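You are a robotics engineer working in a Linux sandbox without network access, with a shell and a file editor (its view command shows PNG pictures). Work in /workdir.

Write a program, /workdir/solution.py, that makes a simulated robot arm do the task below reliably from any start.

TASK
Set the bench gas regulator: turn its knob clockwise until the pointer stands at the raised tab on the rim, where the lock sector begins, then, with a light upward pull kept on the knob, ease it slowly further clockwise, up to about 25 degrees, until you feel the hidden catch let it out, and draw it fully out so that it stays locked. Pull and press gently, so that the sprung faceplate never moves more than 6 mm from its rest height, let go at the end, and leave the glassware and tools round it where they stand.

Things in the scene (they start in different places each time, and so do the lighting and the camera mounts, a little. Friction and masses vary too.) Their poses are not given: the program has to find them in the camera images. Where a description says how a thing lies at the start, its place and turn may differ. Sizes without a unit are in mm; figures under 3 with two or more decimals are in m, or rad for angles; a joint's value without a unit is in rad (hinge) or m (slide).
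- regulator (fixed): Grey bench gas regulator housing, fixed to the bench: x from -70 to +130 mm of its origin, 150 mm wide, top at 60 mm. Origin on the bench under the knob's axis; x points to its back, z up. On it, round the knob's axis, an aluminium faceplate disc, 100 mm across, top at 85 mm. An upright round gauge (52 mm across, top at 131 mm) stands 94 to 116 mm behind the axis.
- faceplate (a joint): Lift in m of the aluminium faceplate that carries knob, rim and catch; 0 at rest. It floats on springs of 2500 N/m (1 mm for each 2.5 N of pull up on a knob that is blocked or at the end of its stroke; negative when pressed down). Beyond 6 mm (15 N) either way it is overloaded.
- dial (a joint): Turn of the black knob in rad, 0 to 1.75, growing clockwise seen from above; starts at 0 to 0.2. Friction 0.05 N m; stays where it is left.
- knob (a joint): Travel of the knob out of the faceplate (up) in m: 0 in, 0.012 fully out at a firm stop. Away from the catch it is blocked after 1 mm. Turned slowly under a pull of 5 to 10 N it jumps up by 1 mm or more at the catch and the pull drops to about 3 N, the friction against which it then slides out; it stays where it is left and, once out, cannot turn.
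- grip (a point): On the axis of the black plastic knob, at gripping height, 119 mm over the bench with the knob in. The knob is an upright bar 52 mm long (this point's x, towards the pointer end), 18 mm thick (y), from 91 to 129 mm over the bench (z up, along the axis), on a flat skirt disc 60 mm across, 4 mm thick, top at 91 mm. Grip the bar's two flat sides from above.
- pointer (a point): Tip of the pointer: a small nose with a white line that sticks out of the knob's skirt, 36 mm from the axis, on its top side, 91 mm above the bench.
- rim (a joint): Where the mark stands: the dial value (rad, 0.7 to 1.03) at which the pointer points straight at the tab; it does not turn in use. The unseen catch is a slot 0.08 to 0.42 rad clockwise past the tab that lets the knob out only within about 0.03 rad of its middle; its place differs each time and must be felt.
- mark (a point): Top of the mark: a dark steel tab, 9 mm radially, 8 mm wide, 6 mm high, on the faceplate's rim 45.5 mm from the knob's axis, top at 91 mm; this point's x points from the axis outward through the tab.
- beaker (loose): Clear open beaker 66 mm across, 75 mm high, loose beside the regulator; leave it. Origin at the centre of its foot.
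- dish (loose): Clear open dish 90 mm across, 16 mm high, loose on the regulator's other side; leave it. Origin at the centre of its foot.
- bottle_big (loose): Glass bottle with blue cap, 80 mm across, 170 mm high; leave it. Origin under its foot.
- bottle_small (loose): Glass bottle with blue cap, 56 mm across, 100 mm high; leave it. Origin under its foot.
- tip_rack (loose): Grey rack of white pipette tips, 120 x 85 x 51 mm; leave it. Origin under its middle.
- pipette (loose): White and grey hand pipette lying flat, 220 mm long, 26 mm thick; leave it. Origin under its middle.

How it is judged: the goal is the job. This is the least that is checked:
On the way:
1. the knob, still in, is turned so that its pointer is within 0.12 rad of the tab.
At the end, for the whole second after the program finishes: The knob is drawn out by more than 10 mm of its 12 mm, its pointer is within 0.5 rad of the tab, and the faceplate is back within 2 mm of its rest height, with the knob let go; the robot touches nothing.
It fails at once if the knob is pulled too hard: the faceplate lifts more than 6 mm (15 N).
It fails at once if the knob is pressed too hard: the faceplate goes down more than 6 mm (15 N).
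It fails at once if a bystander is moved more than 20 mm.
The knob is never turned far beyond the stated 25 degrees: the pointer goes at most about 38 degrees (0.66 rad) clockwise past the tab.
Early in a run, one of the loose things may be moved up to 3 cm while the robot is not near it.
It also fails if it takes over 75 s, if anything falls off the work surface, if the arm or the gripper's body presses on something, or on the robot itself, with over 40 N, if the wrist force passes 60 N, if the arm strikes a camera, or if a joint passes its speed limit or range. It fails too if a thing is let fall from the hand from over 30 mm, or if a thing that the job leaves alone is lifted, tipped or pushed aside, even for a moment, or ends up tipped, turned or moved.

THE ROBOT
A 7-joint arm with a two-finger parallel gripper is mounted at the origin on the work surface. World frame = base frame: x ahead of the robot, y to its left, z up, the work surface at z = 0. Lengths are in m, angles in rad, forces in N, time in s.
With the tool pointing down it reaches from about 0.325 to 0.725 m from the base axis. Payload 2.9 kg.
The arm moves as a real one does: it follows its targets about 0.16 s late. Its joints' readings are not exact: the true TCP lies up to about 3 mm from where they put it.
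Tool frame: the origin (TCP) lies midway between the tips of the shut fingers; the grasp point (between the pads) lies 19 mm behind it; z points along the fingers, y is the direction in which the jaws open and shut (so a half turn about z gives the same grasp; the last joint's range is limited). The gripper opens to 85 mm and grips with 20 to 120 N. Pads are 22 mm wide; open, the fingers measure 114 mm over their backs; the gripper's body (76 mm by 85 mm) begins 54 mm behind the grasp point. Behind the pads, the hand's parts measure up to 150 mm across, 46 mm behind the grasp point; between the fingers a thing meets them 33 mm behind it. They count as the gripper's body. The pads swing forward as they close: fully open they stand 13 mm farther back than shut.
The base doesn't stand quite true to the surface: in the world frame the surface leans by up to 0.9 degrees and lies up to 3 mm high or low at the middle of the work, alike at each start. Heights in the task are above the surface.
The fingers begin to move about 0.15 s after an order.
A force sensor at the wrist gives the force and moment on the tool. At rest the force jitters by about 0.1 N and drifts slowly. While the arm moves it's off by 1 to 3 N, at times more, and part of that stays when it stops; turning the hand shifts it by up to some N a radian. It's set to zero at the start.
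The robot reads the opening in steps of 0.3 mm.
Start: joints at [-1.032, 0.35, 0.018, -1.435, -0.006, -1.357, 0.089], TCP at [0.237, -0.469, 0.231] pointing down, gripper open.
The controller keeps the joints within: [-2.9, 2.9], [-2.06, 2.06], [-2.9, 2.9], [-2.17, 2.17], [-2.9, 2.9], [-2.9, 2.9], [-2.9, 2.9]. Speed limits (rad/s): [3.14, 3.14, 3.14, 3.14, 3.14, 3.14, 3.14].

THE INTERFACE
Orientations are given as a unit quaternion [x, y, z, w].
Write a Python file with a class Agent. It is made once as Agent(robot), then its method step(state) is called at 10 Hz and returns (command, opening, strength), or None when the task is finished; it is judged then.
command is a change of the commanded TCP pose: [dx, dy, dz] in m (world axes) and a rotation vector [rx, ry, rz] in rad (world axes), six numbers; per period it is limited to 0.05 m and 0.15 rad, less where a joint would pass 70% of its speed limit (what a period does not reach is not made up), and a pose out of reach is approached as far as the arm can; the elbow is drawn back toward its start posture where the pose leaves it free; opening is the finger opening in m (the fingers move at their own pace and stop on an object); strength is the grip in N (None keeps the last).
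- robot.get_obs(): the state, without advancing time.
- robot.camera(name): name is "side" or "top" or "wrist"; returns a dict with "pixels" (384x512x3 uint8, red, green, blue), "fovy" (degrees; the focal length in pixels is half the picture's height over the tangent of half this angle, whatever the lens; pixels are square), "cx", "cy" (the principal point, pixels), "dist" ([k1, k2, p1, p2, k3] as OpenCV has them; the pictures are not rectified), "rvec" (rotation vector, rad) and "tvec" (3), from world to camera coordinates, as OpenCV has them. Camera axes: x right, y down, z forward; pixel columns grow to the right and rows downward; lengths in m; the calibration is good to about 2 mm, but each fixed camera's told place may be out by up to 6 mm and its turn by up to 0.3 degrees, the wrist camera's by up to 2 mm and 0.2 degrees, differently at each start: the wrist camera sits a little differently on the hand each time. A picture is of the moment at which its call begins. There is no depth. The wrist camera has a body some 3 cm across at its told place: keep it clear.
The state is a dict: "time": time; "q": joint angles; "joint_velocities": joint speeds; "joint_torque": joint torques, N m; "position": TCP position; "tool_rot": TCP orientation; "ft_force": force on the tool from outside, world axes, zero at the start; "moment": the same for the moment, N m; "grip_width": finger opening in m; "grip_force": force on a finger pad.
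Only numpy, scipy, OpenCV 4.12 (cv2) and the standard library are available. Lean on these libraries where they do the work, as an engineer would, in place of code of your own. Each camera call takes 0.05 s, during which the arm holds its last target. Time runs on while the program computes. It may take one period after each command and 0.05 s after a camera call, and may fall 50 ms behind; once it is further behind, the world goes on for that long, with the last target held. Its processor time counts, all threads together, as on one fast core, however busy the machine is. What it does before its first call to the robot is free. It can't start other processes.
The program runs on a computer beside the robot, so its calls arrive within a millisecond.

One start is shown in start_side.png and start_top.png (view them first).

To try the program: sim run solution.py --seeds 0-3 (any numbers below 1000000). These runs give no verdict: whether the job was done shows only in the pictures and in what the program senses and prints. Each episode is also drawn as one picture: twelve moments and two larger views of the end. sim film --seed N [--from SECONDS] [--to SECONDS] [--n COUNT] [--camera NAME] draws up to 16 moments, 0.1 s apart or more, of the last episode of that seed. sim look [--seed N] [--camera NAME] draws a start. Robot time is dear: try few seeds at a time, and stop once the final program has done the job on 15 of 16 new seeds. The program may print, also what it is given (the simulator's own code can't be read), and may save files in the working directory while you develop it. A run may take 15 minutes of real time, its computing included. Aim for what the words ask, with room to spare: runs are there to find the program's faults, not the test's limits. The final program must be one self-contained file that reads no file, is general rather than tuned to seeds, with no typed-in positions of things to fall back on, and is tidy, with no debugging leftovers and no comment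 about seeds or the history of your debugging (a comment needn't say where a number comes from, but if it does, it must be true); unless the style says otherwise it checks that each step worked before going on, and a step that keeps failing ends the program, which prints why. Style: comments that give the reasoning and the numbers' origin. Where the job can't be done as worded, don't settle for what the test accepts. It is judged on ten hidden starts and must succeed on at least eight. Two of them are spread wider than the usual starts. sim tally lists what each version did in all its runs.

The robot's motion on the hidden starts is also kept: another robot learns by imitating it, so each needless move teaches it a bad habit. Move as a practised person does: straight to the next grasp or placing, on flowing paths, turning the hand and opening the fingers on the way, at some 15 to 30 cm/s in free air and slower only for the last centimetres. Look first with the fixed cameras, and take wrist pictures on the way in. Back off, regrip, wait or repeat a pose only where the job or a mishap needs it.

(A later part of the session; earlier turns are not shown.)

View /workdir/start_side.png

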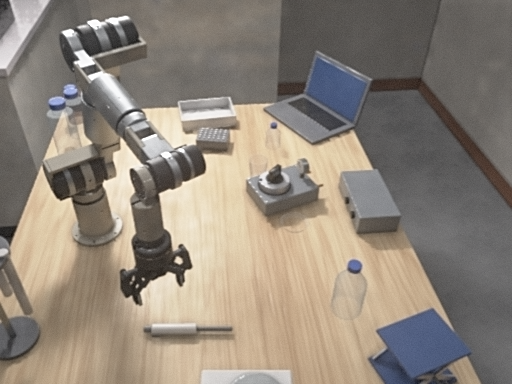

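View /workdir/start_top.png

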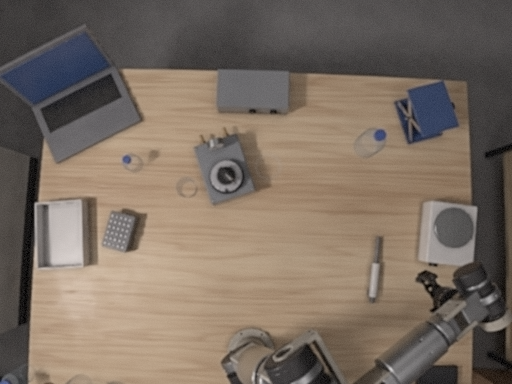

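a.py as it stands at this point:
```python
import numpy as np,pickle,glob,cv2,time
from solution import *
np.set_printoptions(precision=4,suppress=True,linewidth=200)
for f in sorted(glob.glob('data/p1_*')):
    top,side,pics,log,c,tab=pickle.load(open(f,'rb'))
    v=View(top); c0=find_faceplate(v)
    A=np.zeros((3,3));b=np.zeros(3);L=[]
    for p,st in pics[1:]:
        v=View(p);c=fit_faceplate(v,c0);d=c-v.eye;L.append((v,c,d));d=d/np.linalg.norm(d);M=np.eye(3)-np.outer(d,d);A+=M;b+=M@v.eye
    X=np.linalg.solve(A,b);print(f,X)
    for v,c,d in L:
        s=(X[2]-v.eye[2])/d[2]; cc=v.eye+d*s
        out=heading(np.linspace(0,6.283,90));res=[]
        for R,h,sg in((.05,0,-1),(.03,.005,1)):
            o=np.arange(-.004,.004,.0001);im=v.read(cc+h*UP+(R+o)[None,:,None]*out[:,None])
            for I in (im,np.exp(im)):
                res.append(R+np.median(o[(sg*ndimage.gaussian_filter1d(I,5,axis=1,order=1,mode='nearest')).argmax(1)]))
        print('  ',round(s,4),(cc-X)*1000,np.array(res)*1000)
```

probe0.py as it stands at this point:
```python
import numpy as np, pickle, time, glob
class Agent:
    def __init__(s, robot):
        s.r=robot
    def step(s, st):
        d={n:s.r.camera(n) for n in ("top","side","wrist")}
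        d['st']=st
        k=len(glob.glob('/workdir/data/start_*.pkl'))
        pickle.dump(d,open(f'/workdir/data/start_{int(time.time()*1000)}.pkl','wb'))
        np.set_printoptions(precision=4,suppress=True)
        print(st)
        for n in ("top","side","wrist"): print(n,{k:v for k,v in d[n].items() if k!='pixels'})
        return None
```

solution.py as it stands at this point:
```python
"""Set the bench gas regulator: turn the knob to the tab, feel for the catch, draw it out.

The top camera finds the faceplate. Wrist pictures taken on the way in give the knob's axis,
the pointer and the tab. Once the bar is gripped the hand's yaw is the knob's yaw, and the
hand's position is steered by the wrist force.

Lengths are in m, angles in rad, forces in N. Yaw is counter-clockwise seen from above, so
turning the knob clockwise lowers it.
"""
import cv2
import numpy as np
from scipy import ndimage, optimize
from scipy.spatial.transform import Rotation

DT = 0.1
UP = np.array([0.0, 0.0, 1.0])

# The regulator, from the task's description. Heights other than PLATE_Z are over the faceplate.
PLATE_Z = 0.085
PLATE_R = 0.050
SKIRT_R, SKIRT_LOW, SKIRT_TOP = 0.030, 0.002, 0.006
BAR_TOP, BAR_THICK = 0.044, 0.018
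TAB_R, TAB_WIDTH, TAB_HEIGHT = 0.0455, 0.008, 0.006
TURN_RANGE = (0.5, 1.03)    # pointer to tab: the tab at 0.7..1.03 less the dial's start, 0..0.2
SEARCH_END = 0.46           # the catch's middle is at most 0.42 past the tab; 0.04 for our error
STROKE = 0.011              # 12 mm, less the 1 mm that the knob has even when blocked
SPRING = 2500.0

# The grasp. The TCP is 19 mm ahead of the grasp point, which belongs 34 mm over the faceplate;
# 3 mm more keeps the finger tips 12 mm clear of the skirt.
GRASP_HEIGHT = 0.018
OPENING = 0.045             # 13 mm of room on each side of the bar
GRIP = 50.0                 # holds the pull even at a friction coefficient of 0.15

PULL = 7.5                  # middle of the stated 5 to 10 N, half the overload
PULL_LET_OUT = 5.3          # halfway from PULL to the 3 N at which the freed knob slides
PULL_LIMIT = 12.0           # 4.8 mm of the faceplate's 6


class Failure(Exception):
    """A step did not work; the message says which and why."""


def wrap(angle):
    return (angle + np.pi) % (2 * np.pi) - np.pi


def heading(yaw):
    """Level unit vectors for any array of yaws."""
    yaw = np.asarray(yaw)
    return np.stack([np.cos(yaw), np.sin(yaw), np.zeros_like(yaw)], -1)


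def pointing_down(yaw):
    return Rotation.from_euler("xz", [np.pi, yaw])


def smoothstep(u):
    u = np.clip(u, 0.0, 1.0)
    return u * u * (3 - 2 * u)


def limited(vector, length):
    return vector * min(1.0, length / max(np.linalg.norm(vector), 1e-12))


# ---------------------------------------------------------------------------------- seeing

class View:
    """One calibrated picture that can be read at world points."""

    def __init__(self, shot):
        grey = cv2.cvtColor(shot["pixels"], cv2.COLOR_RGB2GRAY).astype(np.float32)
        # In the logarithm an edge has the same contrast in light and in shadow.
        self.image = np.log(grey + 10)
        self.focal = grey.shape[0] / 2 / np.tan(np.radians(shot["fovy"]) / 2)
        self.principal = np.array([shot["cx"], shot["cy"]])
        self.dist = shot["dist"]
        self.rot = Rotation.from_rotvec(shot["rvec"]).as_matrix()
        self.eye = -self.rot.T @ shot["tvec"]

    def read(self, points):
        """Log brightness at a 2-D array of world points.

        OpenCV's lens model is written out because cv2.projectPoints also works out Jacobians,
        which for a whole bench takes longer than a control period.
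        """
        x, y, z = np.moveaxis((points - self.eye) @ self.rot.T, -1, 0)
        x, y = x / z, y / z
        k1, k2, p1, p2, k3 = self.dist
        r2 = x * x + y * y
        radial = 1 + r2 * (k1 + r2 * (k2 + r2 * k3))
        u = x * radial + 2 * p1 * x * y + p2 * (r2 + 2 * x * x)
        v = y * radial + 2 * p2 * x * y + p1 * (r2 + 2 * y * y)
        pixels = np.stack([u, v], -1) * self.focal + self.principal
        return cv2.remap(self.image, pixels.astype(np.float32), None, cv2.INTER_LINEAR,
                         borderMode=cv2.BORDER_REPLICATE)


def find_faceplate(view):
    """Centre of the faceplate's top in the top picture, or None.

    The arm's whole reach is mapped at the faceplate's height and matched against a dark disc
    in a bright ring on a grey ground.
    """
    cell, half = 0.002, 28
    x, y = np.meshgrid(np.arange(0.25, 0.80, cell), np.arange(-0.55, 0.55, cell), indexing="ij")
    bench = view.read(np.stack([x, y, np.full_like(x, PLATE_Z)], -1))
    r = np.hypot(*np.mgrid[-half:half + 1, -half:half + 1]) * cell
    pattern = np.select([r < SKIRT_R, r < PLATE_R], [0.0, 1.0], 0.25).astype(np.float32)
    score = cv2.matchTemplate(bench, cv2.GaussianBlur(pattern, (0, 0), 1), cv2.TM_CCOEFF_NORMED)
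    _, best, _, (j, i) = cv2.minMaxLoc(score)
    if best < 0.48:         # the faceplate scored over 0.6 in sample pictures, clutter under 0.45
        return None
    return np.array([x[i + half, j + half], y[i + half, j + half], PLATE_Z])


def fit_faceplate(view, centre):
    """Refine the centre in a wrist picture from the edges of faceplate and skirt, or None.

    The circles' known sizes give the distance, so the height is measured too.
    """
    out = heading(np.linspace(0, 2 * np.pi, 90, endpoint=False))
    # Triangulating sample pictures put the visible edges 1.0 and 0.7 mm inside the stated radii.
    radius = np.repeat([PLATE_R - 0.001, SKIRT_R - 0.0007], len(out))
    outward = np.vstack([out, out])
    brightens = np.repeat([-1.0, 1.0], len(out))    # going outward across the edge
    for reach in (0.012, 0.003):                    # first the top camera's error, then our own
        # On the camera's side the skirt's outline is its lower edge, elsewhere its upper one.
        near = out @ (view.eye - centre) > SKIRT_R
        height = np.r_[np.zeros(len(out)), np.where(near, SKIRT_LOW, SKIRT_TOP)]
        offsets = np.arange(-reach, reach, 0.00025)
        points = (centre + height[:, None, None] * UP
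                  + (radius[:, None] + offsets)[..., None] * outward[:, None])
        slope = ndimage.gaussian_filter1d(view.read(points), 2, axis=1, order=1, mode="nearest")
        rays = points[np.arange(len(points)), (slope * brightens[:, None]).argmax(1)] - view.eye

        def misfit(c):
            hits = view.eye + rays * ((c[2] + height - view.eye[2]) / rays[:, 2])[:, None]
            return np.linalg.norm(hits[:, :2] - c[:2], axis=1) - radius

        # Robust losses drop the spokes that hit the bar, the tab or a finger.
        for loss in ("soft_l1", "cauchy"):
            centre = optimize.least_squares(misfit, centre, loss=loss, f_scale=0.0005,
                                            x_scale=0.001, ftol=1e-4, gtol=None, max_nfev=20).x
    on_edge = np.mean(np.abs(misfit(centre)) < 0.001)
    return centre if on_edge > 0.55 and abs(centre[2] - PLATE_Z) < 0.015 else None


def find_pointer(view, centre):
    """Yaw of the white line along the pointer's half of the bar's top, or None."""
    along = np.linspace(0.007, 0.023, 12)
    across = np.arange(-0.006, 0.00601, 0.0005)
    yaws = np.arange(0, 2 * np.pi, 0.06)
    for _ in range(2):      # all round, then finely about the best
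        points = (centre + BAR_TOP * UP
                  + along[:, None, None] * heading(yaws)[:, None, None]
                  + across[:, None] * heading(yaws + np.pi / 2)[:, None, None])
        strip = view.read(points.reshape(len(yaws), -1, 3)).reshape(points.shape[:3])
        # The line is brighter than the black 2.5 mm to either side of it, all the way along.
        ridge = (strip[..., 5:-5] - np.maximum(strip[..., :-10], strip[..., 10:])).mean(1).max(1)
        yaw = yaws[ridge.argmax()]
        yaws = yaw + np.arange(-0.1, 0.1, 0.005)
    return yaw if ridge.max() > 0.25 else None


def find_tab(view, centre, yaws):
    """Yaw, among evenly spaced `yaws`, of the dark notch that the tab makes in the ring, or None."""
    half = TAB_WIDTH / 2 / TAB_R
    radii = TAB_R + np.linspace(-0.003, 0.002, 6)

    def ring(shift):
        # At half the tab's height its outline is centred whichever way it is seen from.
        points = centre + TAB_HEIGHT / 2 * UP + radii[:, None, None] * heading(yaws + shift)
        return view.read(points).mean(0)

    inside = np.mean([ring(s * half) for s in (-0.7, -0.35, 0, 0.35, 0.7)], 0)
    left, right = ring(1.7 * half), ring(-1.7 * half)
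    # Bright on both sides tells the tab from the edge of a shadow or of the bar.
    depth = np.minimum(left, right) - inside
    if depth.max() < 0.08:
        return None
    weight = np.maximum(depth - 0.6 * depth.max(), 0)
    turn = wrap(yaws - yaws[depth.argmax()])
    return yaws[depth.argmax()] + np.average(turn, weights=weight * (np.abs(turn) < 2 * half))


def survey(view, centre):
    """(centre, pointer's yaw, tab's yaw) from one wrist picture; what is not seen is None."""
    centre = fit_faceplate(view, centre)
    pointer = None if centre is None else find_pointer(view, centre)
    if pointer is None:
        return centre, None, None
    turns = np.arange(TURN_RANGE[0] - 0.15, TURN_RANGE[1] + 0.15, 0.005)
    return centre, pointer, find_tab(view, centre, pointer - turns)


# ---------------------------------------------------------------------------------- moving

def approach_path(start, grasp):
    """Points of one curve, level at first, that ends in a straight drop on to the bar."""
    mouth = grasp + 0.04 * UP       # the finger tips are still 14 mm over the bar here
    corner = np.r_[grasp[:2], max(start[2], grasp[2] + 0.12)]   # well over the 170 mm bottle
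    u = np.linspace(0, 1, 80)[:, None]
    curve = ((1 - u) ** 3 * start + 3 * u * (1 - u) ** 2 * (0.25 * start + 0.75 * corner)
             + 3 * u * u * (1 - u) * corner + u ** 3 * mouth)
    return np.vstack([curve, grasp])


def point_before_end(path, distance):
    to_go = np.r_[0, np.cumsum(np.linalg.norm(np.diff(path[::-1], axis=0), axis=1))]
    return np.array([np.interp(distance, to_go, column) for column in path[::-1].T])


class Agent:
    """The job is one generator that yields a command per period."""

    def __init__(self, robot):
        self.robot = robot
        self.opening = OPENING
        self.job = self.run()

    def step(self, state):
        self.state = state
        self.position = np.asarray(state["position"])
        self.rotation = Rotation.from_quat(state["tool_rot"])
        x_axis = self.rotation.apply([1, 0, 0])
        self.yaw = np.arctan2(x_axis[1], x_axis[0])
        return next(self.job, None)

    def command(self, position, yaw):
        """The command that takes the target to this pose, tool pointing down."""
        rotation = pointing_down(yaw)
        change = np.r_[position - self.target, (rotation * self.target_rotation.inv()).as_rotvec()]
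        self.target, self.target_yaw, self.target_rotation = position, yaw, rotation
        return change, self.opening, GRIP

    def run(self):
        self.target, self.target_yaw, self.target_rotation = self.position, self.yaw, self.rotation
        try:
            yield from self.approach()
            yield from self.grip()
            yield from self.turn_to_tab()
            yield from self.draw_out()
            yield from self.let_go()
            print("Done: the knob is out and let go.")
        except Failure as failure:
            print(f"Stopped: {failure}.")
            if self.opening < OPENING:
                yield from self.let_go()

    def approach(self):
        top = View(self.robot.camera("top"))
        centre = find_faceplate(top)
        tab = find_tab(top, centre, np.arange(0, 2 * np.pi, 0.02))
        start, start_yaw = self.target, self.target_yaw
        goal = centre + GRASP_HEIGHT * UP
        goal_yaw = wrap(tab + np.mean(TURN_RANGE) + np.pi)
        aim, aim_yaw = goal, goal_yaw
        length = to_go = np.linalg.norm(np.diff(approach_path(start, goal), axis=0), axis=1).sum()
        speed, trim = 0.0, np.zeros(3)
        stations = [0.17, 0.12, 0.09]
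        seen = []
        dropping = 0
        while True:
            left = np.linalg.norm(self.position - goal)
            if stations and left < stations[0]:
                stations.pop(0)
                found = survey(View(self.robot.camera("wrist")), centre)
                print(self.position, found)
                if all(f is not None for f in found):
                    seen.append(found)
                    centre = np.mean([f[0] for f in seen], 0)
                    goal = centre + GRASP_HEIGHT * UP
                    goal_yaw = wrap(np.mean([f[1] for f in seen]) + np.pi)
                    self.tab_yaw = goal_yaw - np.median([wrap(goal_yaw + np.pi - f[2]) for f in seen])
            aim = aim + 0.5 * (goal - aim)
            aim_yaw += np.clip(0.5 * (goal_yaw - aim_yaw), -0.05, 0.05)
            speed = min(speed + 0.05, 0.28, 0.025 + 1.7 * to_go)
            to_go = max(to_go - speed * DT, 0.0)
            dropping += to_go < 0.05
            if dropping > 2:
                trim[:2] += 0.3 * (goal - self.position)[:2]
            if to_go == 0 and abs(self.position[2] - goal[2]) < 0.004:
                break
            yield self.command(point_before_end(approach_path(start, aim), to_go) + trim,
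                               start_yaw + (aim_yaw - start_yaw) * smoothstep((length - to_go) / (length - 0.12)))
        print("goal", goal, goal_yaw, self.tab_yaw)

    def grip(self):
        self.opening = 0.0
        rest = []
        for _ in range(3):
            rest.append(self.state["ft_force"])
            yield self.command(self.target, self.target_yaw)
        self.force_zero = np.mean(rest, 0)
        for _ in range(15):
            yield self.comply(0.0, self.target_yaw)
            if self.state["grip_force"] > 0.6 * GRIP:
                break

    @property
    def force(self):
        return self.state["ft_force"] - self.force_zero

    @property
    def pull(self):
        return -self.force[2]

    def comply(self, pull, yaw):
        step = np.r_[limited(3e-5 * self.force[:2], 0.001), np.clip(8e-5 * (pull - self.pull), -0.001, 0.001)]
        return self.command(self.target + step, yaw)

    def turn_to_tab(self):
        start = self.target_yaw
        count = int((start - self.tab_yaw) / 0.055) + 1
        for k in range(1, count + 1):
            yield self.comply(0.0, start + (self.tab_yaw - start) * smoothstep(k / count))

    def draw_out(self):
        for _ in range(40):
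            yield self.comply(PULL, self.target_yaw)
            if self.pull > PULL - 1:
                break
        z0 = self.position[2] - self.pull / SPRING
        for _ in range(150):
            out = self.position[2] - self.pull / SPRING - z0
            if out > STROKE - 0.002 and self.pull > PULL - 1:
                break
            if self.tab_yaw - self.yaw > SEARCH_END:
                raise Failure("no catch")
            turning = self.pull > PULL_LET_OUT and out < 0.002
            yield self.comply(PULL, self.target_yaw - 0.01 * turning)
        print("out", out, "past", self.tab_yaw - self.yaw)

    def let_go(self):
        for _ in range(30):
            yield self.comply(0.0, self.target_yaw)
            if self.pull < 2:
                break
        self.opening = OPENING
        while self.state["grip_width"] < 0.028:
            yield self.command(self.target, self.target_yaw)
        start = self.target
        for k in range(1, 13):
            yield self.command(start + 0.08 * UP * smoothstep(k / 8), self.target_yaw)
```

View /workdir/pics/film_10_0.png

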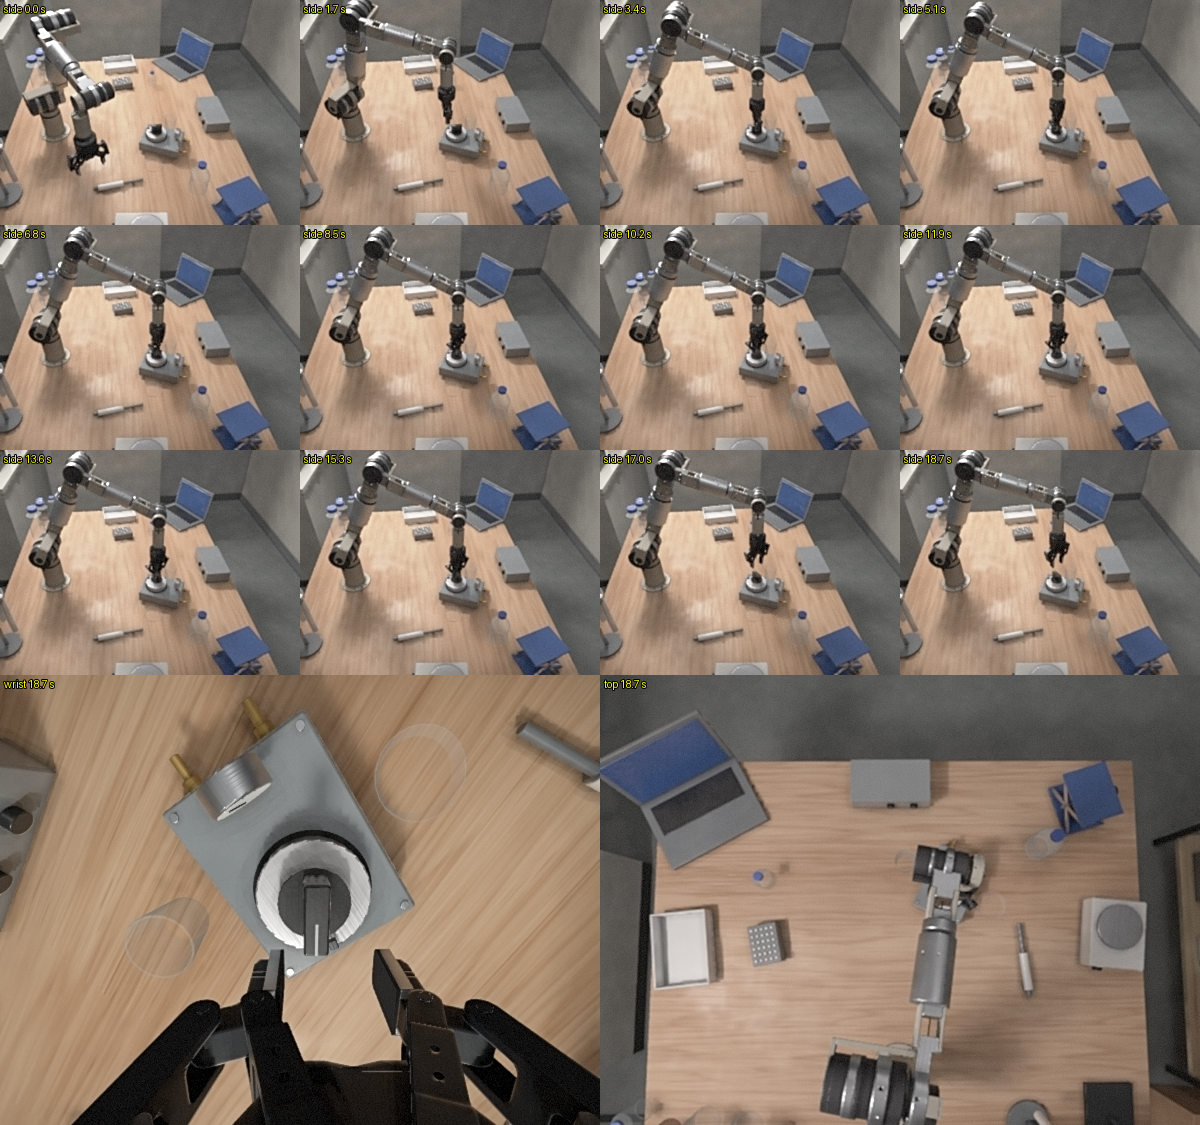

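```bash
cd /workdir; python3 - <<'E'
s=open('solution.py').read()
s=s[:s.index("\n\n# ---------------------------------------------------------------------------------- moving")]
a=s.index("TURN_RANGE ="); b=s.index("class Failure")
s=s[:a]+'''TURN_RANGE = (0.5, 1.03)    # pointer to tab: the tab at 0.7..1.03 less the dial's start, 0..0.2
STROKE = 0.012

# The grasp. The TCP is 19 mm ahead of the grasp point, which belongs 34 mm over the faceplate;
# 3 mm more keeps the finger tips 12 mm clear of the skirt.
GRASP_HEIGHT = 0.018
OPENING = 0.045             # 13 mm of room on each side of the bar
GRIP = 50.0                 # two pads hold the pull even at a friction coefficient of 0.1
MOUTH = 0.04                # this far over the grasp the finger tips are still 14 mm over the bar
HOVER = 0.09                # from this far over the grasp the fingers do not hide the tab

# The pull.
STIFFNESS = 2300.0          # N/m measured at the TCP: the 2500 N/m springs in series with the hand
PULL = 7.5                  # middle of the stated 5 to 10 N, half the overload
PULL_TAUT = 6.3             # well over the sliding force, so the knob is against something firm
PULL_SLACK = 5.2            # between PULL_TAUT and the sliding force, measured at 3 to 4 N
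PULL_LIGHT = 2.0            # under the sliding force, so the knob stays where it is
PULL_LIMIT = 13.5           # 90% of the overload

# Sweeps for the catch as (where to, past the tab; rad/s). Its middle is 0.08 to 0.42 past the
# tab and 0.03 is allowed for our error. At 0.1 rad/s the hand coasts some 0.025 rad after the
# knob jumps at the slot's edge, which brings it near the middle. The later sweeps are retries.
SWEEPS = ((0.45, 0.1), (-0.03, 0.06), (0.47, 0.06))


'''+s[b:]
s=s.replace('''    """(centre, pointer's yaw, tab's yaw) from one wrist picture; what is not seen is None."""''','''    """(centre, pointer's yaw, tab's yaw) from one wrist picture, or None unless all are seen."""''')
s=s.replace("        return centre, None, None\n","        return None\n")
s=s.replace('''    return centre, pointer, find_tab(view, centre, pointer - turns)
''','''    tab = find_tab(view, centre, pointer - turns)
    return None if tab is None else (centre, pointer, tab)


def agreed(surveys):
    """Mean of the largest group of surveys that agree, or None unless there are at least two."""
    def close(a, b):
        return (np.linalg.norm(a[0] - b[0]) < 0.006
                and abs(wrap(a[1] - b[1])) < 0.1 and abs(wrap(a[2] - b[2])) < 0.05)

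    group = max(([b for b in surveys if close(a, b)] for a in surveys), key=len, default=[])
    if len(group) < 2:
        return None
    centres, pointers, tabs = zip(*group)
    return np.mean(centres, 0), stats.circmean(pointers), stats.circmean(tabs)
''').replace("import ndimage, optimize","import ndimage, optimize, stats")
s+='''

# ---------------------------------------------------------------------------------- moving

def grasp_yaw(pointer, near):
    """Of the two hand yaws that lay the pads along the bar, the one closer to `near`."""
    return near + wrap(2 * (pointer - near)) / 2


class Path:
    """One curve from `start`, level at first, that ends in a straight drop on to `grasp`.

    It keeps its height until a few cm from the knob's axis, so it clears the 170 mm bottle and
    the gauge wherever they stand.
    """

    def __init__(self, start, grasp):
        corner = np.r_[grasp[:2], max(start[2], grasp[2] + HOVER)]
        controls = [grasp + MOUTH * UP, corner, 0.75 * corner + 0.25 * start, start]
        curve = interpolate.BPoly(np.array(controls)[:, None], [0, 1])(np.linspace(0, 1, 80))
        self.points = np.vstack([grasp, curve])
        self.to_go = np.r_[0, np.cumsum(np.linalg.norm(np.diff(self.points, axis=0), axis=1))]
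        self.length = self.to_go[-1]

    def point(self, to_go):
        return np.array([np.interp(to_go, self.to_go, column) for column in self.points.T])


class Agent:
    """The job is one generator that yields a command per period."""

    def __init__(self, robot):
        self.robot = robot
        self.opening = OPENING
        self.job = self.run()

    def step(self, state):
        self.state = state
        self.position = np.asarray(state["position"])
        self.rotation = Rotation.from_quat(state["tool_rot"])
        x_axis = self.rotation.apply([1, 0, 0])
        self.yaw = np.arctan2(x_axis[1], x_axis[0])
        return next(self.job, None)

    def run(self):
        self.target, self.target_yaw, self.target_rotation = self.position, self.yaw, self.rotation
        try:
            yield from self.locate()
            yield from self.take_hold()
            yield from self.turn_to_tab()
            yield from self.unlock()
            yield from self.let_go()
            print("Done: the knob is fully out and let go.")
        except Failure as failure:
            print(f"Stopped: {failure}.")
            if self.opening < OPENING:
                yield from self.withdraw()

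    # ------------------------------------------------------------------------ commands

    def command(self, position, yaw):
        """Take the target to this pose, tool pointing down.

        The turn is kept under the controller's 0.15 rad a period: what it cut off would be lost
        from our record of the target.
        """
        yaw = self.target_yaw + np.clip(yaw - self.target_yaw, -0.14, 0.14)
        rotation = pointing_down(yaw)
        change = np.r_[position - self.target, (rotation * self.target_rotation.inv()).as_rotvec()]
        self.target, self.target_yaw, self.target_rotation = position, yaw, rotation
        return change, self.opening, GRIP

    def hold(self):
        return self.command(self.target, self.target_yaw)

    def comply(self, pull, yaw):
        """With the bar in hand: turn to `yaw`, keep up `pull` and give way sideways.

        The height is aimed at where the springs would give the wanted pull, reckoned from the
        measured height. Integrating the force's error instead would wind up while a joint
        sticks and overshoot when it breaks free. A sliding knob is led by under 2 mm, so it
        meets its stop gently.
        """
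        if abs(self.pull) > PULL_LIMIT:
            raise Failure(f"the pull on the knob reached {self.pull:.1f} N")
        height = self.position[2] + (pull - self.pull) / STIFFNESS
        rise = np.clip(0.7 * (height - self.target[2]), -0.0015, 0.0015)
        # Sideways the knob is rigid; a low gain suffices to centre the hand on its axis.
        slide = limited(3e-5 * self.force[:2], 0.001)
        return self.command(self.target + np.r_[slide, rise], yaw)

    # ------------------------------------------------------------------------ what the hand feels

    @property
    def force(self):
        return self.state["ft_force"] - self.force_zero

    @property
    def pull(self):
        return -self.force[2]

    @property
    def travel(self):
        """How far the knob is out: the hand's rise less the stretch of the springs."""
        return self.position[2] - self.pull / STIFFNESS - self.knob_in_height

    @property
    def past_tab(self):
        return wrap(self.tab_yaw - self.yaw)

    # ------------------------------------------------------------------------ steps

    def locate(self):
        """A first place and yaw for the grasp from the top camera."""
        for _ in range(3):
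            view = View(self.robot.camera("top"))
            self.centre = find_faceplate(view)
            if self.centre is not None:
                break
            yield self.hold()
        else:
            raise Failure("the faceplate is not to be seen in the top picture")
        # The last joint is at mid-range when the hand's yaw is the arm's bearing; starting half
        # the turn (about 1.1 rad in all) ahead of that keeps it far from its limits.
        self.bar_yaw = np.arctan2(self.centre[1], self.centre[0]) + 0.55
        # The pointer is too small to see from here, but it lies a known range short of the tab.
        tab = find_tab(view, self.centre, np.arange(0, 2 * np.pi, 0.02))
        if tab is not None:
            self.bar_yaw = grasp_yaw(tab + np.mean(TURN_RANGE), self.bar_yaw)

    def take_hold(self):
        for _ in range(3):
            try:
                yield from self.reach()
                yield from self.grip()
                return
            except Failure as failure:
                print(f"No hold: {failure}.")
                yield from self.withdraw()
        raise Failure("three tries at gripping the knob failed")

    def reach(self):
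        """Sweep in and down astride the bar, correcting the aim from wrist pictures on the way."""
        start, start_yaw = self.target, self.target_yaw
        aim, aim_yaw = self.centre + GRASP_HEIGHT * UP, self.bar_yaw
        length = to_go = Path(start, aim).length
        stations = [0.21, 0.16, 0.11]   # distances from the grasp at which to take a picture
        surveys, result, spare_pictures = [], None, 5
        speed, periods_dropping, trim = 0.0, 0, np.zeros(3)
        for _ in range(120):
            due = bool(stations) and np.linalg.norm(self.position - aim) < stations[0]
            if due or (not stations and result is None):
                if due:
                    stations.pop(0)
                elif (spare_pictures := spare_pictures - 1) < 0:
                    raise Failure("the wrist pictures do not agree on knob, pointer and tab")
                seen = survey(View(self.robot.camera("wrist")), self.centre)
                if seen is not None:
                    surveys.append(seen)
                    result = agreed(surveys)
                    self.centre, pointer, tab = result or seen
                    self.bar_yaw = grasp_yaw(pointer, self.bar_yaw)
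                    self.tab_yaw = self.bar_yaw - wrap(pointer - tab)   # hand's yaw at the tab

            # Corrections are blended in, so that the path stays smooth.
            goal = self.centre + GRASP_HEIGHT * UP
            aim = aim + 0.5 * (goal - aim)
            aim_yaw += np.clip(0.5 * (self.bar_yaw - aim_yaw), -0.07, 0.07)

            # The hand stops short only if the pictures are in doubt or it is not yet turned.
            aligned = abs(self.target_yaw - self.bar_yaw) < 0.1
            floor = HOVER if result is None else 0.0 if aligned else MOUTH
            speed = min(speed + 0.5 * DT, 0.28, 0.025 + 1.7 * to_go)
            to_go = min(to_go, max(to_go - speed * DT, floor))

            # Joint friction leaves the hand some mm off its target. That is trimmed out on the
            # straight drop, once the hand, which lags by 2 to 3 periods, is on it too.
            periods_dropping += to_go < MOUTH + 0.01
            if periods_dropping > 2:
                trim[:2] = limited(trim[:2] + 0.3 * (goal - self.position)[:2], 0.008)
            else:
                free_force = self.state["ft_force"][2]
            if self.state["ft_force"][2] - free_force > 6:     # twice the sensor's error in motion
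                raise Failure("the fingers met something on the way down")
            # The last 4 mm pass while the fingers are getting under way.
            if to_go == 0 and np.linalg.norm(self.position - goal) < 0.004:
                return
            turned = smoothstep((length - to_go) / max(length - HOVER, 0.001))
            yield self.command(Path(start, aim).point(to_go) + trim,
                               start_yaw + (aim_yaw - start_yaw) * turned)
        raise Failure("the hand did not arrive at the knob")

    def grip(self):
        self.opening = 0.0
        # The fingers need 0.3 s to reach the bar: time to take the force sensor's zero.
        readings = []
        for _ in range(3):
            readings.append(self.state["ft_force"])
            yield self.hold()
        self.force_zero = np.mean(readings, 0)
        for _ in range(15):
            if self.state["grip_force"] > 0.6 * GRIP:
                break
            yield self.hold()
        width = self.state["grip_width"]
        if self.state["grip_force"] < 0.6 * GRIP or abs(width - BAR_THICK) > 0.003:
            raise Failure(f"the fingers stopped at {width * 1000:.0f} mm, not on the bar's sides")
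        self.knob_in_height = self.position[2] - self.pull / STIFFNESS

    def turn_to_tab(self):
        """The light pull starts the joints upward against their friction, ready for the search."""
        start = self.target_yaw
        count = int(abs(start - self.tab_yaw) / (0.6 * DT)) + 1     # 0.6 rad/s on average
        for k in range(1, count + 15):
            yield self.comply(PULL_LIGHT, start + (self.tab_yaw - start) * smoothstep(k / count))
            if k >= count and abs(self.past_tab) < 0.06:    # and the lag makes up the rest
                return
        raise Failure("the knob would not turn to the tab")

    def unlock(self):
        """Pull and ease the knob on until the catch lets it out; then draw it to its stop."""
        for end, rate in SWEEPS:
            # Every jump is tried by pulling; if the knob is still blocked the sweep goes on.
            for _ in range(6):
                if (yield from self.pull_taut()):
                    return
                if not (yield from self.feel_for_catch(end, rate)):
                    break
        raise Failure("no catch was felt within 25 degrees past the tab")

    def pull_taut(self):
        """Pull until the knob is against something firm. True if that is the end of its stroke."""
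        for _ in range(80):
            if self.pull > PULL_TAUT:
                # Blocked, the knob has 1 mm; the margins allow for 2.5 N of error in the force.
                if self.travel > STROKE - 0.001:
                    return True
                if self.travel < 0.0025:
                    return False
            yield self.comply(PULL, self.target_yaw)
        raise Failure(f"the knob stuck {self.travel * 1000:.1f} mm out")

    def feel_for_catch(self, end, rate):
        """Turn under pull towards `end`. True if the knob jumps on the way."""
        end_yaw, blocked = self.tab_yaw - end, self.travel
        periods_at_end = 0
        while periods_at_end < 3:   # the hand's lag
            yaw = self.target_yaw + np.clip(end_yaw - self.target_yaw, -rate * DT, rate * DT)
            periods_at_end += abs(yaw - end_yaw) < 1e-6
            yield self.comply(PULL, yaw)
            if self.pull < PULL_SLACK or self.travel > blocked + 0.0012:
                return True
        return False

    def let_go(self):
        """Ease the pull first, so that the faceplate does not snap back."""
        for _ in range(25):
            if self.pull < PULL_LIGHT + 1:
                break
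            yield self.comply(0.0, self.target_yaw)
        if self.travel < STROKE - 0.0015:
            raise Failure("the knob slid back in")
        yield from self.withdraw()

    def withdraw(self):
        """Open the fingers and rise straight up to the hovering height."""
        self.opening = OPENING
        for _ in range(15):
            if self.state["grip_width"] > BAR_THICK + 0.003 and self.state["grip_force"] < 5:
                break
            yield self.hold()
        else:
            raise Failure("the fingers did not open")
        start = self.target
        rise = max(self.centre[2] + GRASP_HEIGHT + HOVER - start[2], 0.0)
        for k in range(1, 10):      # seven periods of motion and two for the lag
            yield self.command(start + rise * smoothstep(k / 7) * UP, self.target_yaw)
'''
s=s.replace("import ndimage,","import interpolate, ndimage,")
open('solution.py','w').write(s)
E
rm pics/look_*; for s in $(seq 100 139); do sim look --seed $s --camera top >/dev/null; done; ls pics | grep -c look
cat > a.py <<'E'
import numpy as np,pickle,glob,cv2
import solution as S
top=pickle.load(open(sorted(glob.glob('data/start_*'))[0],'rb'))['top']
om=cv2.minMaxLoc; info={}
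def mm(sc):
    r=om(sc); j,i=r[3]; s=sc.copy(); s[max(i-30,0):i+30,max(j-30,0):j+30]=0; info['s']=(r[1],s.max()); return r
cv2.minMaxLoc=mm
T=[]
for f in sorted(glob.glob('pics/look_*')):
    top['pixels']=cv2.imread(f)[...,::-1].copy(); v=S.View(top); c=S.find_faceplate(v)
    t=S.find_tab(v,c,np.arange(0,6.283,.02)) if c is not None else None
    print(f,c,t,np.round(info['s'],2))
    g=np.linspace(.08,-.08,200);Y,X=np.meshgrid(g,g)
    im=cv2.cvtColor((np.exp(v.read(c+np.stack([X,Y,X*0],-1)))-10).clip(0,255).astype('u1'),cv2.COLOR_GRAY2BGR)
    if t is not None: cv2.circle(im,(int(100-75*np.sin(t)),int(100-75*np.cos(t))),4,(0,0,255),-1)
    T.append(im)
cv2.imwrite('m.png',np.vstack([np.hstack(T[i:i+8]) for i in range(0,40,8)]))
E
python3 a.py
```

View /workdir/m.png

```text
40
pics/look_10.png [ 0.562 -0.04   0.085] 2.9206782530830293 [0.79 0.45]
pics/look_11.png [0.492 0.142 0.085] 2.7408329671303977 [0.8  0.37]
pics/look_12.png [ 0.568 -0.104  0.085] 3.308711682262847 [0.84 0.47]
pics/look_13.png [0.542 0.1   0.085] 2.6224531876302044 [0.76 0.48]
pics/look_14.png [0.608 0.128 0.085] 3.0365017215730745 [0.8  0.44]
pics/look_15.png [ 0.548 -0.024  0.085] 3.1165892319912576 [0.72 0.45]
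pics/look_16.png [0.486 0.04  0.085] 3.0175776166491395 [0.75 0.47]
pics/look_17.png [ 0.486 -0.052  0.085] 2.716630061972318 [0.85 0.49]
pics/look_18.png [0.48  0.09  0.085] 2.924725665199254 [0.84 0.37]
pics/look_19.png [ 0.526 -0.132  0.085] 2.8865758182195442 [0.78 0.38]
pics/look_20.png [ 0.582 -0.156  0.085] 2.941429156033078 [0.78 0.47]
pics/look_21.png [0.542 0.096 0.085] 2.669809408875056 [0.81 0.49]
pics/look_22.png [ 0.532 -0.192  0.085] 3.1841373274268654 [0.83 0.45]
pics/look_23.png [ 0.584 -0.22   0.085] 3.2071422613403424 [0.72 0.39]
pics/look_24.png [0.528 0.024 0.085] 3.4439380192425673 [0.8  0.43]
pics/look_25.png [0.546 0.158 0.085] 3.5535033182796933 [0.83 0.45]
pics/look_26.png [ 0.464 -0.04   0.085] 2.833696478253981 [0.68 0.44]
pics/look_27.png [0.542 0.144 0.085] 2.813293644176477 [0.66 0.45]
pics/look_28.png [0.542 0.062 0.085] 2.5510708549821492 [0.85 0.45]
pics/look_29.png [ 0.496 -0.008  0.085] 3.0378606171251907 [0.88 0.47]
pics/look_30.png [ 0.502 -0.048  0.085] 2.9831782836124607 [0.84 0.4 ]
pics/look_31.png [ 0.61  -0.124  0.085] 2.5925866415965975 [0.83 0.45]
pics/look_32.png [ 0.58  -0.21   0.085] 2.8156275203341257 [0.78 0.45]
pics/look_33.png [0.498 0.096 0.085] 3.2065353306182804 [0.77 0.43]
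pics/look_34.png [0.544 0.1   0.085] 2.8356723807009883 [0.79 0.47]
pics/look_35.png [0.556 0.068 0.085] 3.3946405591188538 [0.78 0.49]
pics/look_36.png [ 0.546 -0.134  0.085] 3.2462625608517626 [0.78 0.51]
pics/look_37.png [ 0.596 -0.08   0.085] 3.018604339994304 [0.83 0.46]
pics/look_38.png [ 0.492 -0.126  0.085] 3.1952336605367795 [0.77 0.48]
pics/look_39.png [ 0.622 -0.156  0.085] 2.966600467310951 [0.68 0.45]
pics/look_40.png [0.482 0.032 0.085] 2.652746050044077 [0.74 0.47]
pics/look_41.png [0.454 0.034 0.085] 3.3465489646672015 [0.82 0.46]
pics/look_42.png [0.478 0.038 0.085] 2.97836034172858 [0.63 0.46]
pics/look_43.png [0.57  0.076 0.085] 3.243478167340949 [0.78 0.42]
pics/look_44.png [0.562 0.028 0.085] 3.3419539609301006 [0.78 0.43]
pics/look_45.png [ 0.518 -0.072  0.085] 2.9187161733019913 [0.87 0.44]
pics/look_46.png [ 0.524 -0.076  0.085] 2.9781144624712703 [0.78 0.45]
pics/look_47.png [0.508 0.006 0.085] 3.2115090791007073 [0.82 0.45]
pics/look_48.png [0.486 0.054 0.085] 2.4075062774959965 [0.86 0.47]
pics/look_9.png [0.482 0.036 0.085] 2.4618789904662433 [0.76 0.35]
```

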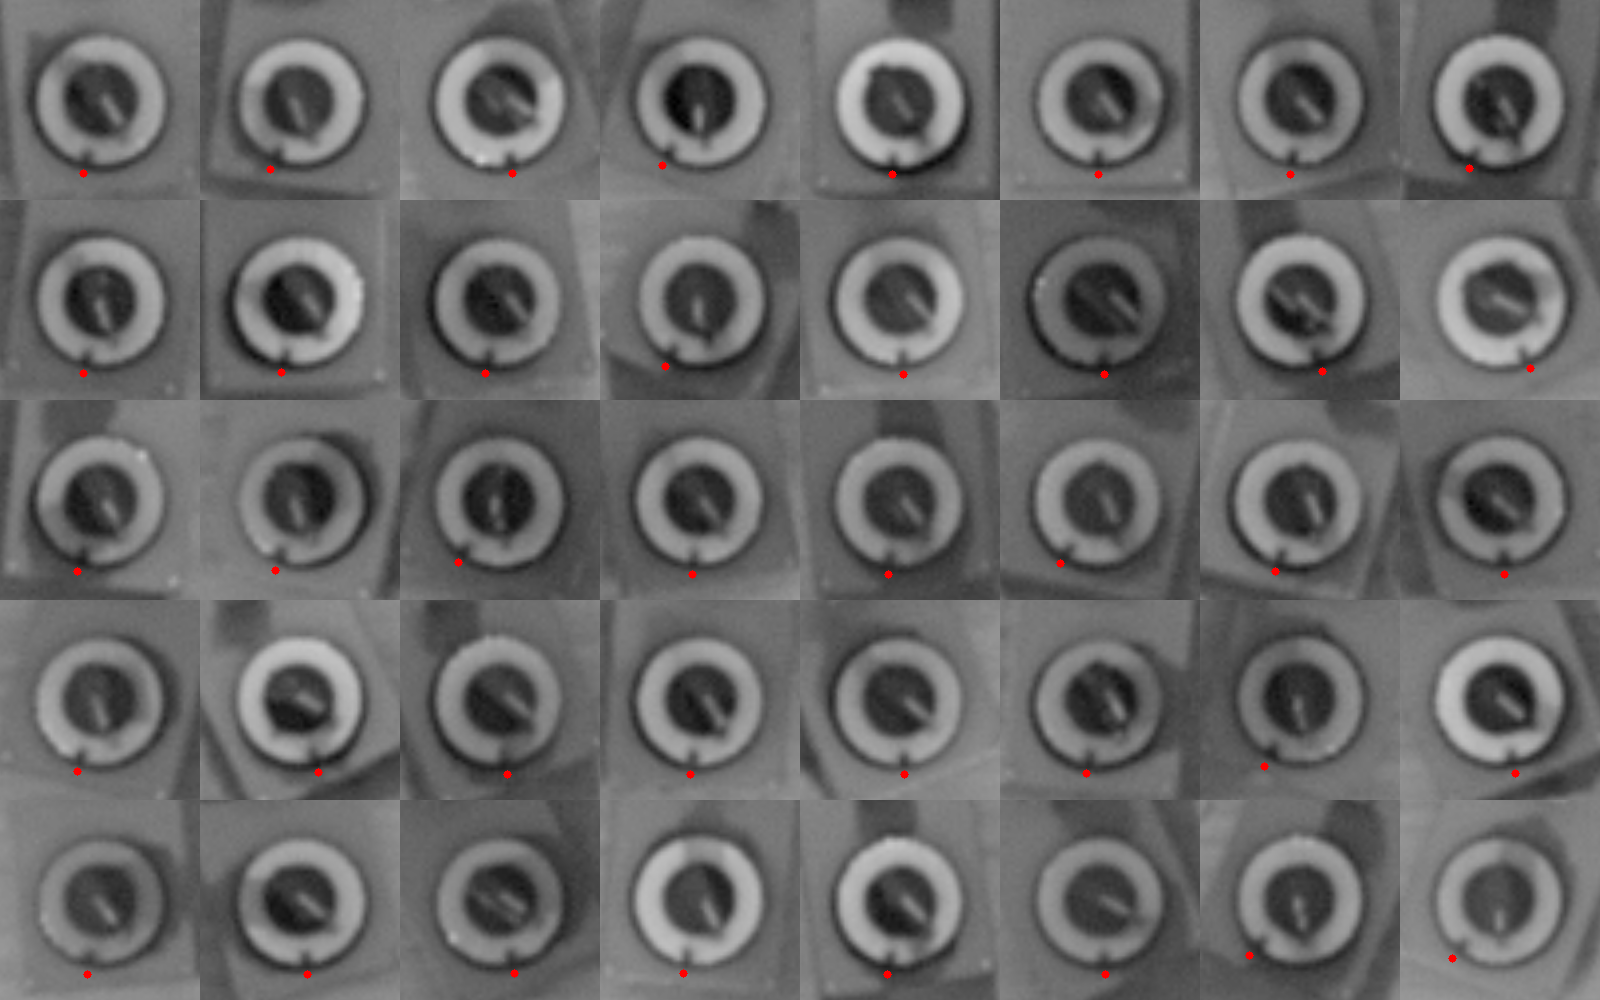

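```bash
cd /workdir; cat > a.py <<'E'
import numpy as np,pickle,glob,cv2
import solution as S
top=pickle.load(open(sorted(glob.glob('data/start_*'))[0],'rb'))['top']
x, y = np.meshgrid(np.arange(0.25, 0.80, .002), np.arange(-0.55, 0.55, .002), indexing="ij")
B=[]
for f in sorted(glob.glob('pics/look_*')):
    top['pixels']=cv2.imread(f)[...,::-1].copy(); v=S.View(top); B.append(v.read(np.stack([x,y,x*0+.085],-1)))
for half in (28,32):
  for gap,gr in((.25,.25),(.5,.5),(.3,.6),(.1,.5),(.3,.7)):
    r=np.hypot(*np.mgrid[-half:half+1,-half:half+1])*.002
    T=cv2.GaussianBlur(np.select([r<.03,r<.049,r<.054],[0,1,gap],gr).astype('f4'),(0,0),1); o=[]
    for b in B:
        sc=cv2.matchTemplate(b,T,cv2.TM_CCOEFF_NORMED); _,m,_,(j,i)=cv2.minMaxLoc(sc); sc[max(i-30,0):i+30,max(j-30,0):j+30]=0; o.append((m,sc.max()))
    o=np.array(o); print(half,gap,gr,o[:,0].min().round(2),o[:,1].max().round(2),(o[:,0]-o[:,1]).min().round(2))
E
python3 a.py
```

```text
28 0.25 0.25 0.63 0.5 0.17
28 0.5 0.5 0.72 0.65 0.15
28 0.3 0.6 0.74 0.65 0.13
28 0.1 0.5 0.71 0.57 0.21
28 0.3 0.7 0.71 0.67 0.06
32 0.25 0.25 0.49 0.43 0.12
32 0.5 0.5 0.63 0.59 0.13
32 0.3 0.6 0.71 0.62 0.13
32 0.1 0.5 0.67 0.53 0.19
32 0.3 0.7 0.68 0.66 0.04
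```

```bash
cd /workdir; cat >> a.py <<'E'
print()
half=28
r=np.hypot(*np.mgrid[-half:half+1,-half:half+1])*.002
for gap,gr in((.25,.25),(.1,.5),(.3,.6)):
  T=cv2.GaussianBlur(np.select([r<.03,r<.049,r<.054],[0,1,gap],gr).astype('f4'),(0,0),1)
  for fn in (np.min,np.mean):
    o=[]
    for b in B:
        H,W=b.shape[0]-2*half,b.shape[1]-2*half
        sc=fn([cv2.matchTemplate(b,T[i:i+half+1,j:j+half+1],cv2.TM_CCOEFF_NORMED)[i:i+H,j:j+W] for i in(0,half) for j in (0,half)],0)
        _,m,_,(j,i)=cv2.minMaxLoc(sc); sc[max(i-30,0):i+30,max(j-30,0):j+30]=0; o.append((m,sc.max()))
    o=np.array(o); print(fn.__name__,gap,gr,o[:,0].min().round(2),o[:,1].max().round(2),(o[:,0]-o[:,1]).min().round(2))
E
python3 a.py | tail -6
```

```text
min 0.25 0.25 0.61 0.46 0.17
mean 0.25 0.25 0.68 0.51 0.19
min 0.1 0.5 0.65 0.54 0.15
mean 0.1 0.5 0.74 0.59 0.24
min 0.3 0.6 0.6 0.63 0.01
mean 0.3 0.6 0.76 0.67 0.15
```

```bash
cd /workdir; python3 - <<'E'
s=open('solution.py').read()
s=s.replace('''in a bright ring on a grey ground.''','''in a bright ring, with a thin dark gap between that and the grey housing.''')
s=s.replace('''    pattern = np.select([r < SKIRT_R, r < PLATE_R], [0.0, 1.0], 0.25).astype(np.float32)
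    score = cv2.matchTemplate(bench, cv2.GaussianBlur(pattern, (0, 0), 1), cv2.TM_CCOEFF_NORMED)
''','''    pattern = np.select([r < SKIRT_R, r < PLATE_R - 0.001, r < PLATE_R + 0.004], [0, 1, 0.1], 0.5)
    pattern = cv2.GaussianBlur(pattern.astype(np.float32), (0, 0), 1)
    score = cv2.matchTemplate(bench, pattern, cv2.TM_CCOEFF_NORMED)
''')
s=s.replace('''    if best < 0.48:         # the faceplate scored over 0.6 in sample pictures, clutter under 0.45
''','''    # It scored over 0.7 in sample pictures. The bar is set low, as the wrist pictures check it.
    if best < 0.5:
'''.replace("The bar is set low, as the wrist pictures check it.","The limit is lenient: wrist pictures check the find."))
s=s.replace('''            if self.opening < OPENING:
                yield from self.withdraw()
''','''            if self.opening < OPENING:
                with contextlib.suppress(Failure):
                    yield from self.withdraw()
''').replace('import cv2\n','import contextlib\n\nimport cv2\n')
open('solution.py','w').write(s)
E
cat > summ.py <<'E'
import sys,pickle,glob,os,numpy as np,cv2,itertools
import solution as S
from scipy import ndimage
np.set_printoptions(precision=1,suppress=True,linewidth=220,floatmode='fixed')
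n=int(sys.argv[1]); T=[]
def lift(v,c,yaw):
    # height of the white line over the faceplate, from the parallax of its two ends
    return line_mid(v,c,yaw)
def line_mid(v,c,yaw,h=S.BAR_TOP):
    al=np.arange(-.004,.04,.0002); ac=np.arange(-.006,.006,.0005)
    im=np.exp(v.read(c+h*S.UP+al[:,None,None]*S.heading(yaw)+ac[None,:,None]*S.heading(yaw+np.pi/2)))
    r=(im[:,5:-5]-np.maximum(im[:,:-10],im[:,10:])); k=r.mean(0).argmax(); r=r[:,max(k-1,0):k+2].max(1)
    m=al[r>.5*np.percentile(r,80)]; return np.median(m)
for f in sorted(glob.glob('data/run_*'),key=os.path.getmtime)[-n:]:
    L,P=pickle.load(open(f,'rb')); tab=L[-1]['tab']
    print(f[9:-4],' '.join('%s %.1f'%(k[:6],len(list(g))*.1) for k,g in itertools.groupby(l['phase'] for l in L)))
    H=[l for l in L if l['zero'] is not None and l['grip_force']>20]
    if not H: continue
    F=np.array([l['ft_force']-l['zero'] for l in H]); se=[-(l['ft_force']-l['zero'])[2] for l in H if l['phase']=='feel_for_catch'] or [0]
    g=[l for l in L if l['phase']=='grip']; d=(H[3]['position']-g[-2]['position'])*1e3; y=g[0]['yaw']
    off=L[-1]['ft_force']-H[0]['zero']
    print('   pull %.1f..%.1f search %.1f..%.1f lat %.1f Mz %.2f | shift tool x %.1f y %.1f | past end %.3f max %.3f | zero drift'%(-F[:,2].max(),-F[:,2].min(),min(se),max(se),np.hypot(F[:,0],F[:,1]).max(),max(abs(l['moment'][2]) for l in H),d[0]*np.cos(y)+d[1]*np.sin(y),d[0]*np.sin(y)-d[1]*np.cos(y),tab-H[-1]['yaw'],max(tab-l['yaw'] for l in H)),off)
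    W=[S.View(c) for t,nm,c in P if nm=='wrist']; c0=S.find_faceplate(S.View(P[0][2]))
    sv=[S.survey(v,c0) for v in W[:-1]]; ok=[(v,s) for v,s in zip(W,sv) if s]
    c=np.mean([s[0] for v,s in ok],0); ref=np.mean([line_mid(v,s[0],s[1]) for v,s in ok[-2:]])
    # final picture: faceplate from its outer edge only, then the knob's lift
    v=W[-1]; out=S.heading(np.linspace(0,6.283,120)); cc=c.copy(); from scipy.optimize import least_squares
    for _ in range(2):
        o=np.arange(-.005,.005,.0002); pts=cc+(.049+o)[None,:,None]*out[:,None]
        e=pts[np.arange(120),ndimage.gaussian_filter1d(v.read(pts),3,axis=1,order=1,mode='nearest').argmin(1)]
        cc[:2]=least_squares(lambda q:np.linalg.norm(e[:,:2]-q,axis=1)-.049,cc[:2],loss='cauchy',f_scale=.0005,x_scale=.001,gtol=None).x
    py=S.find_pointer(v,cc+.012*S.UP) or H[-1]['yaw']+np.pi
    hs=np.arange(0,.02,.001); ms=np.array([line_mid(v,cc,py,S.BAR_TOP+h) for h in hs]); 
    print('   surveys',[None if s is None else (round(s[1],3).item(),round(s[2],3).item()) for s in sv],'z %.1f'%(c[2]*1e3),'| picture: lift %.1f mm, pointer past tab %.3f'%(1e3*np.interp(-ref,-ms,hs),S.wrap(np.mean([s[2] for v_,s in ok])-py)))
    T.append(P[-2][2]['pixels'][60:300,140:400,::-1])
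while len(T)%4: T.append(T[0]*0)
cv2.imwrite('m.png',np.vstack([np.hstack(T[i:i+4]) for i in range(0,len(T),4)]))
E
cat solution.py logwrap.py > dev.py; sim run dev.py --seeds 2-5; python3 summ.py 4
```

```text
seed 2: ran (16.2 s)
  peaks (forces smoothed over 0.04 s; joint_speed as a share of its limit): {'wrist_N': 12.04, 'joint_speed': 0.24}
  printed:
    Done: the knob is fully out and let go.
    log -0.0131_0.5120
seed 3: ran (14.7 s)
  peaks (forces smoothed over 0.04 s; joint_speed as a share of its limit): {'wrist_N': 11.77, 'joint_speed': 0.37}
  printed:
    Done: the knob is fully out and let go.
    log 0.0101_0.4883
seed 4: ran (14.8 s)
  peaks (forces smoothed over 0.04 s; joint_speed as a share of its limit): {'wrist_N': 12.48, 'joint_speed': 0.25}
  printed:
    Done: the knob is fully out and let go.
    log 0.0095_0.5114
seed 5: ran (15.1 s)
  peaks (forces smoothed over 0.04 s; joint_speed as a share of its limit): {'wrist_N': 8.99, 'joint_speed': 0.25}
  printed:
    Done: the knob is fully out and let go.
    log 0.0052_0.4971
seed 2 drawn, picture: /workdir/pics/film_14_2.png
seed 3 drawn, picture: /workdir/pics/film_14_3.png
seed 4 drawn, picture: /workdir/pics/film_14_4.png
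seed 5 drawn, picture: /workdir/pics/film_14_5.png
4 run
0.0101_0.4883 reach 3.4 grip 0.4 turn_t 1.2 pull_t 1.2 feel_f 2.6 pull_t 2.1 let_go 1.1 withdr 1.1 run 0.1
   pull 0.3..11.7 search 6.4..11.7 lat 5.4 Mz 0.11 | shift tool x -0.1 y 1.6 | past end 0.260 max 0.261 | zero drift [-0.2 -0.3  0.0]
   surveys [(3.69, 2.981), (3.685, 2.974), (3.68, 2.991)] z 82.4 | picture: lift 13.4 mm, pointer past tab 0.252
0.0052_0.4971 reach 3.4 grip 0.4 turn_t 1.4 pull_t 2.1 feel_f 1.6 pull_t 1.9 let_go 1.6 withdr 1.1 run 0.1
   pull -0.6..8.7 search 6.4..8.7 lat 6.1 Mz 0.10 | shift tool x -0.7 y 1.8 | past end 0.158 max 0.158 | zero drift [0.1 0.1 0.0]
   surveys [(3.44, 2.611), (3.44, 2.603), (3.47, 2.616)] z 80.8 | picture: lift 13.3 mm, pointer past tab 0.180
0.0095_0.5114 reach 3.7 grip 0.4 turn_t 1.3 pull_t 1.2 feel_f 2.4 pull_t 1.9 let_go 1.2 withdr 1.1 run 0.1
   pull -0.7..11.9 search 6.4..11.9 lat 5.7 Mz 0.12 | shift tool x -0.8 y 1.2 | past end 0.238 max 0.240 | zero drift [-0.4  0.2  0.5]
   surveys [(3.31, 2.533), (3.315, 2.532), (3.28, 2.533)] z 79.5 | picture: lift 12.5 mm, pointer past tab 0.232
-0.0131_0.5120 reach 3.5 grip 0.4 turn_t 1.6 pull_t 1.0 feel_f 2.7 pull_t 2.0 let_go 2.3 withdr 1.1 run 0.1
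   pull 0.3..10.0 search 6.8..10.0 lat 8.0 Mz 0.14 | shift tool x -0.7 y 1.0 | past end 0.270 max 0.271 | zero drift [-0.3  0.0 -0.4]
   surveys [(3.35, 2.441), (3.36, 2.436), (3.335, 2.448)] z 80.7 | picture: lift 14.2 mm, pointer past tab 0.287
```

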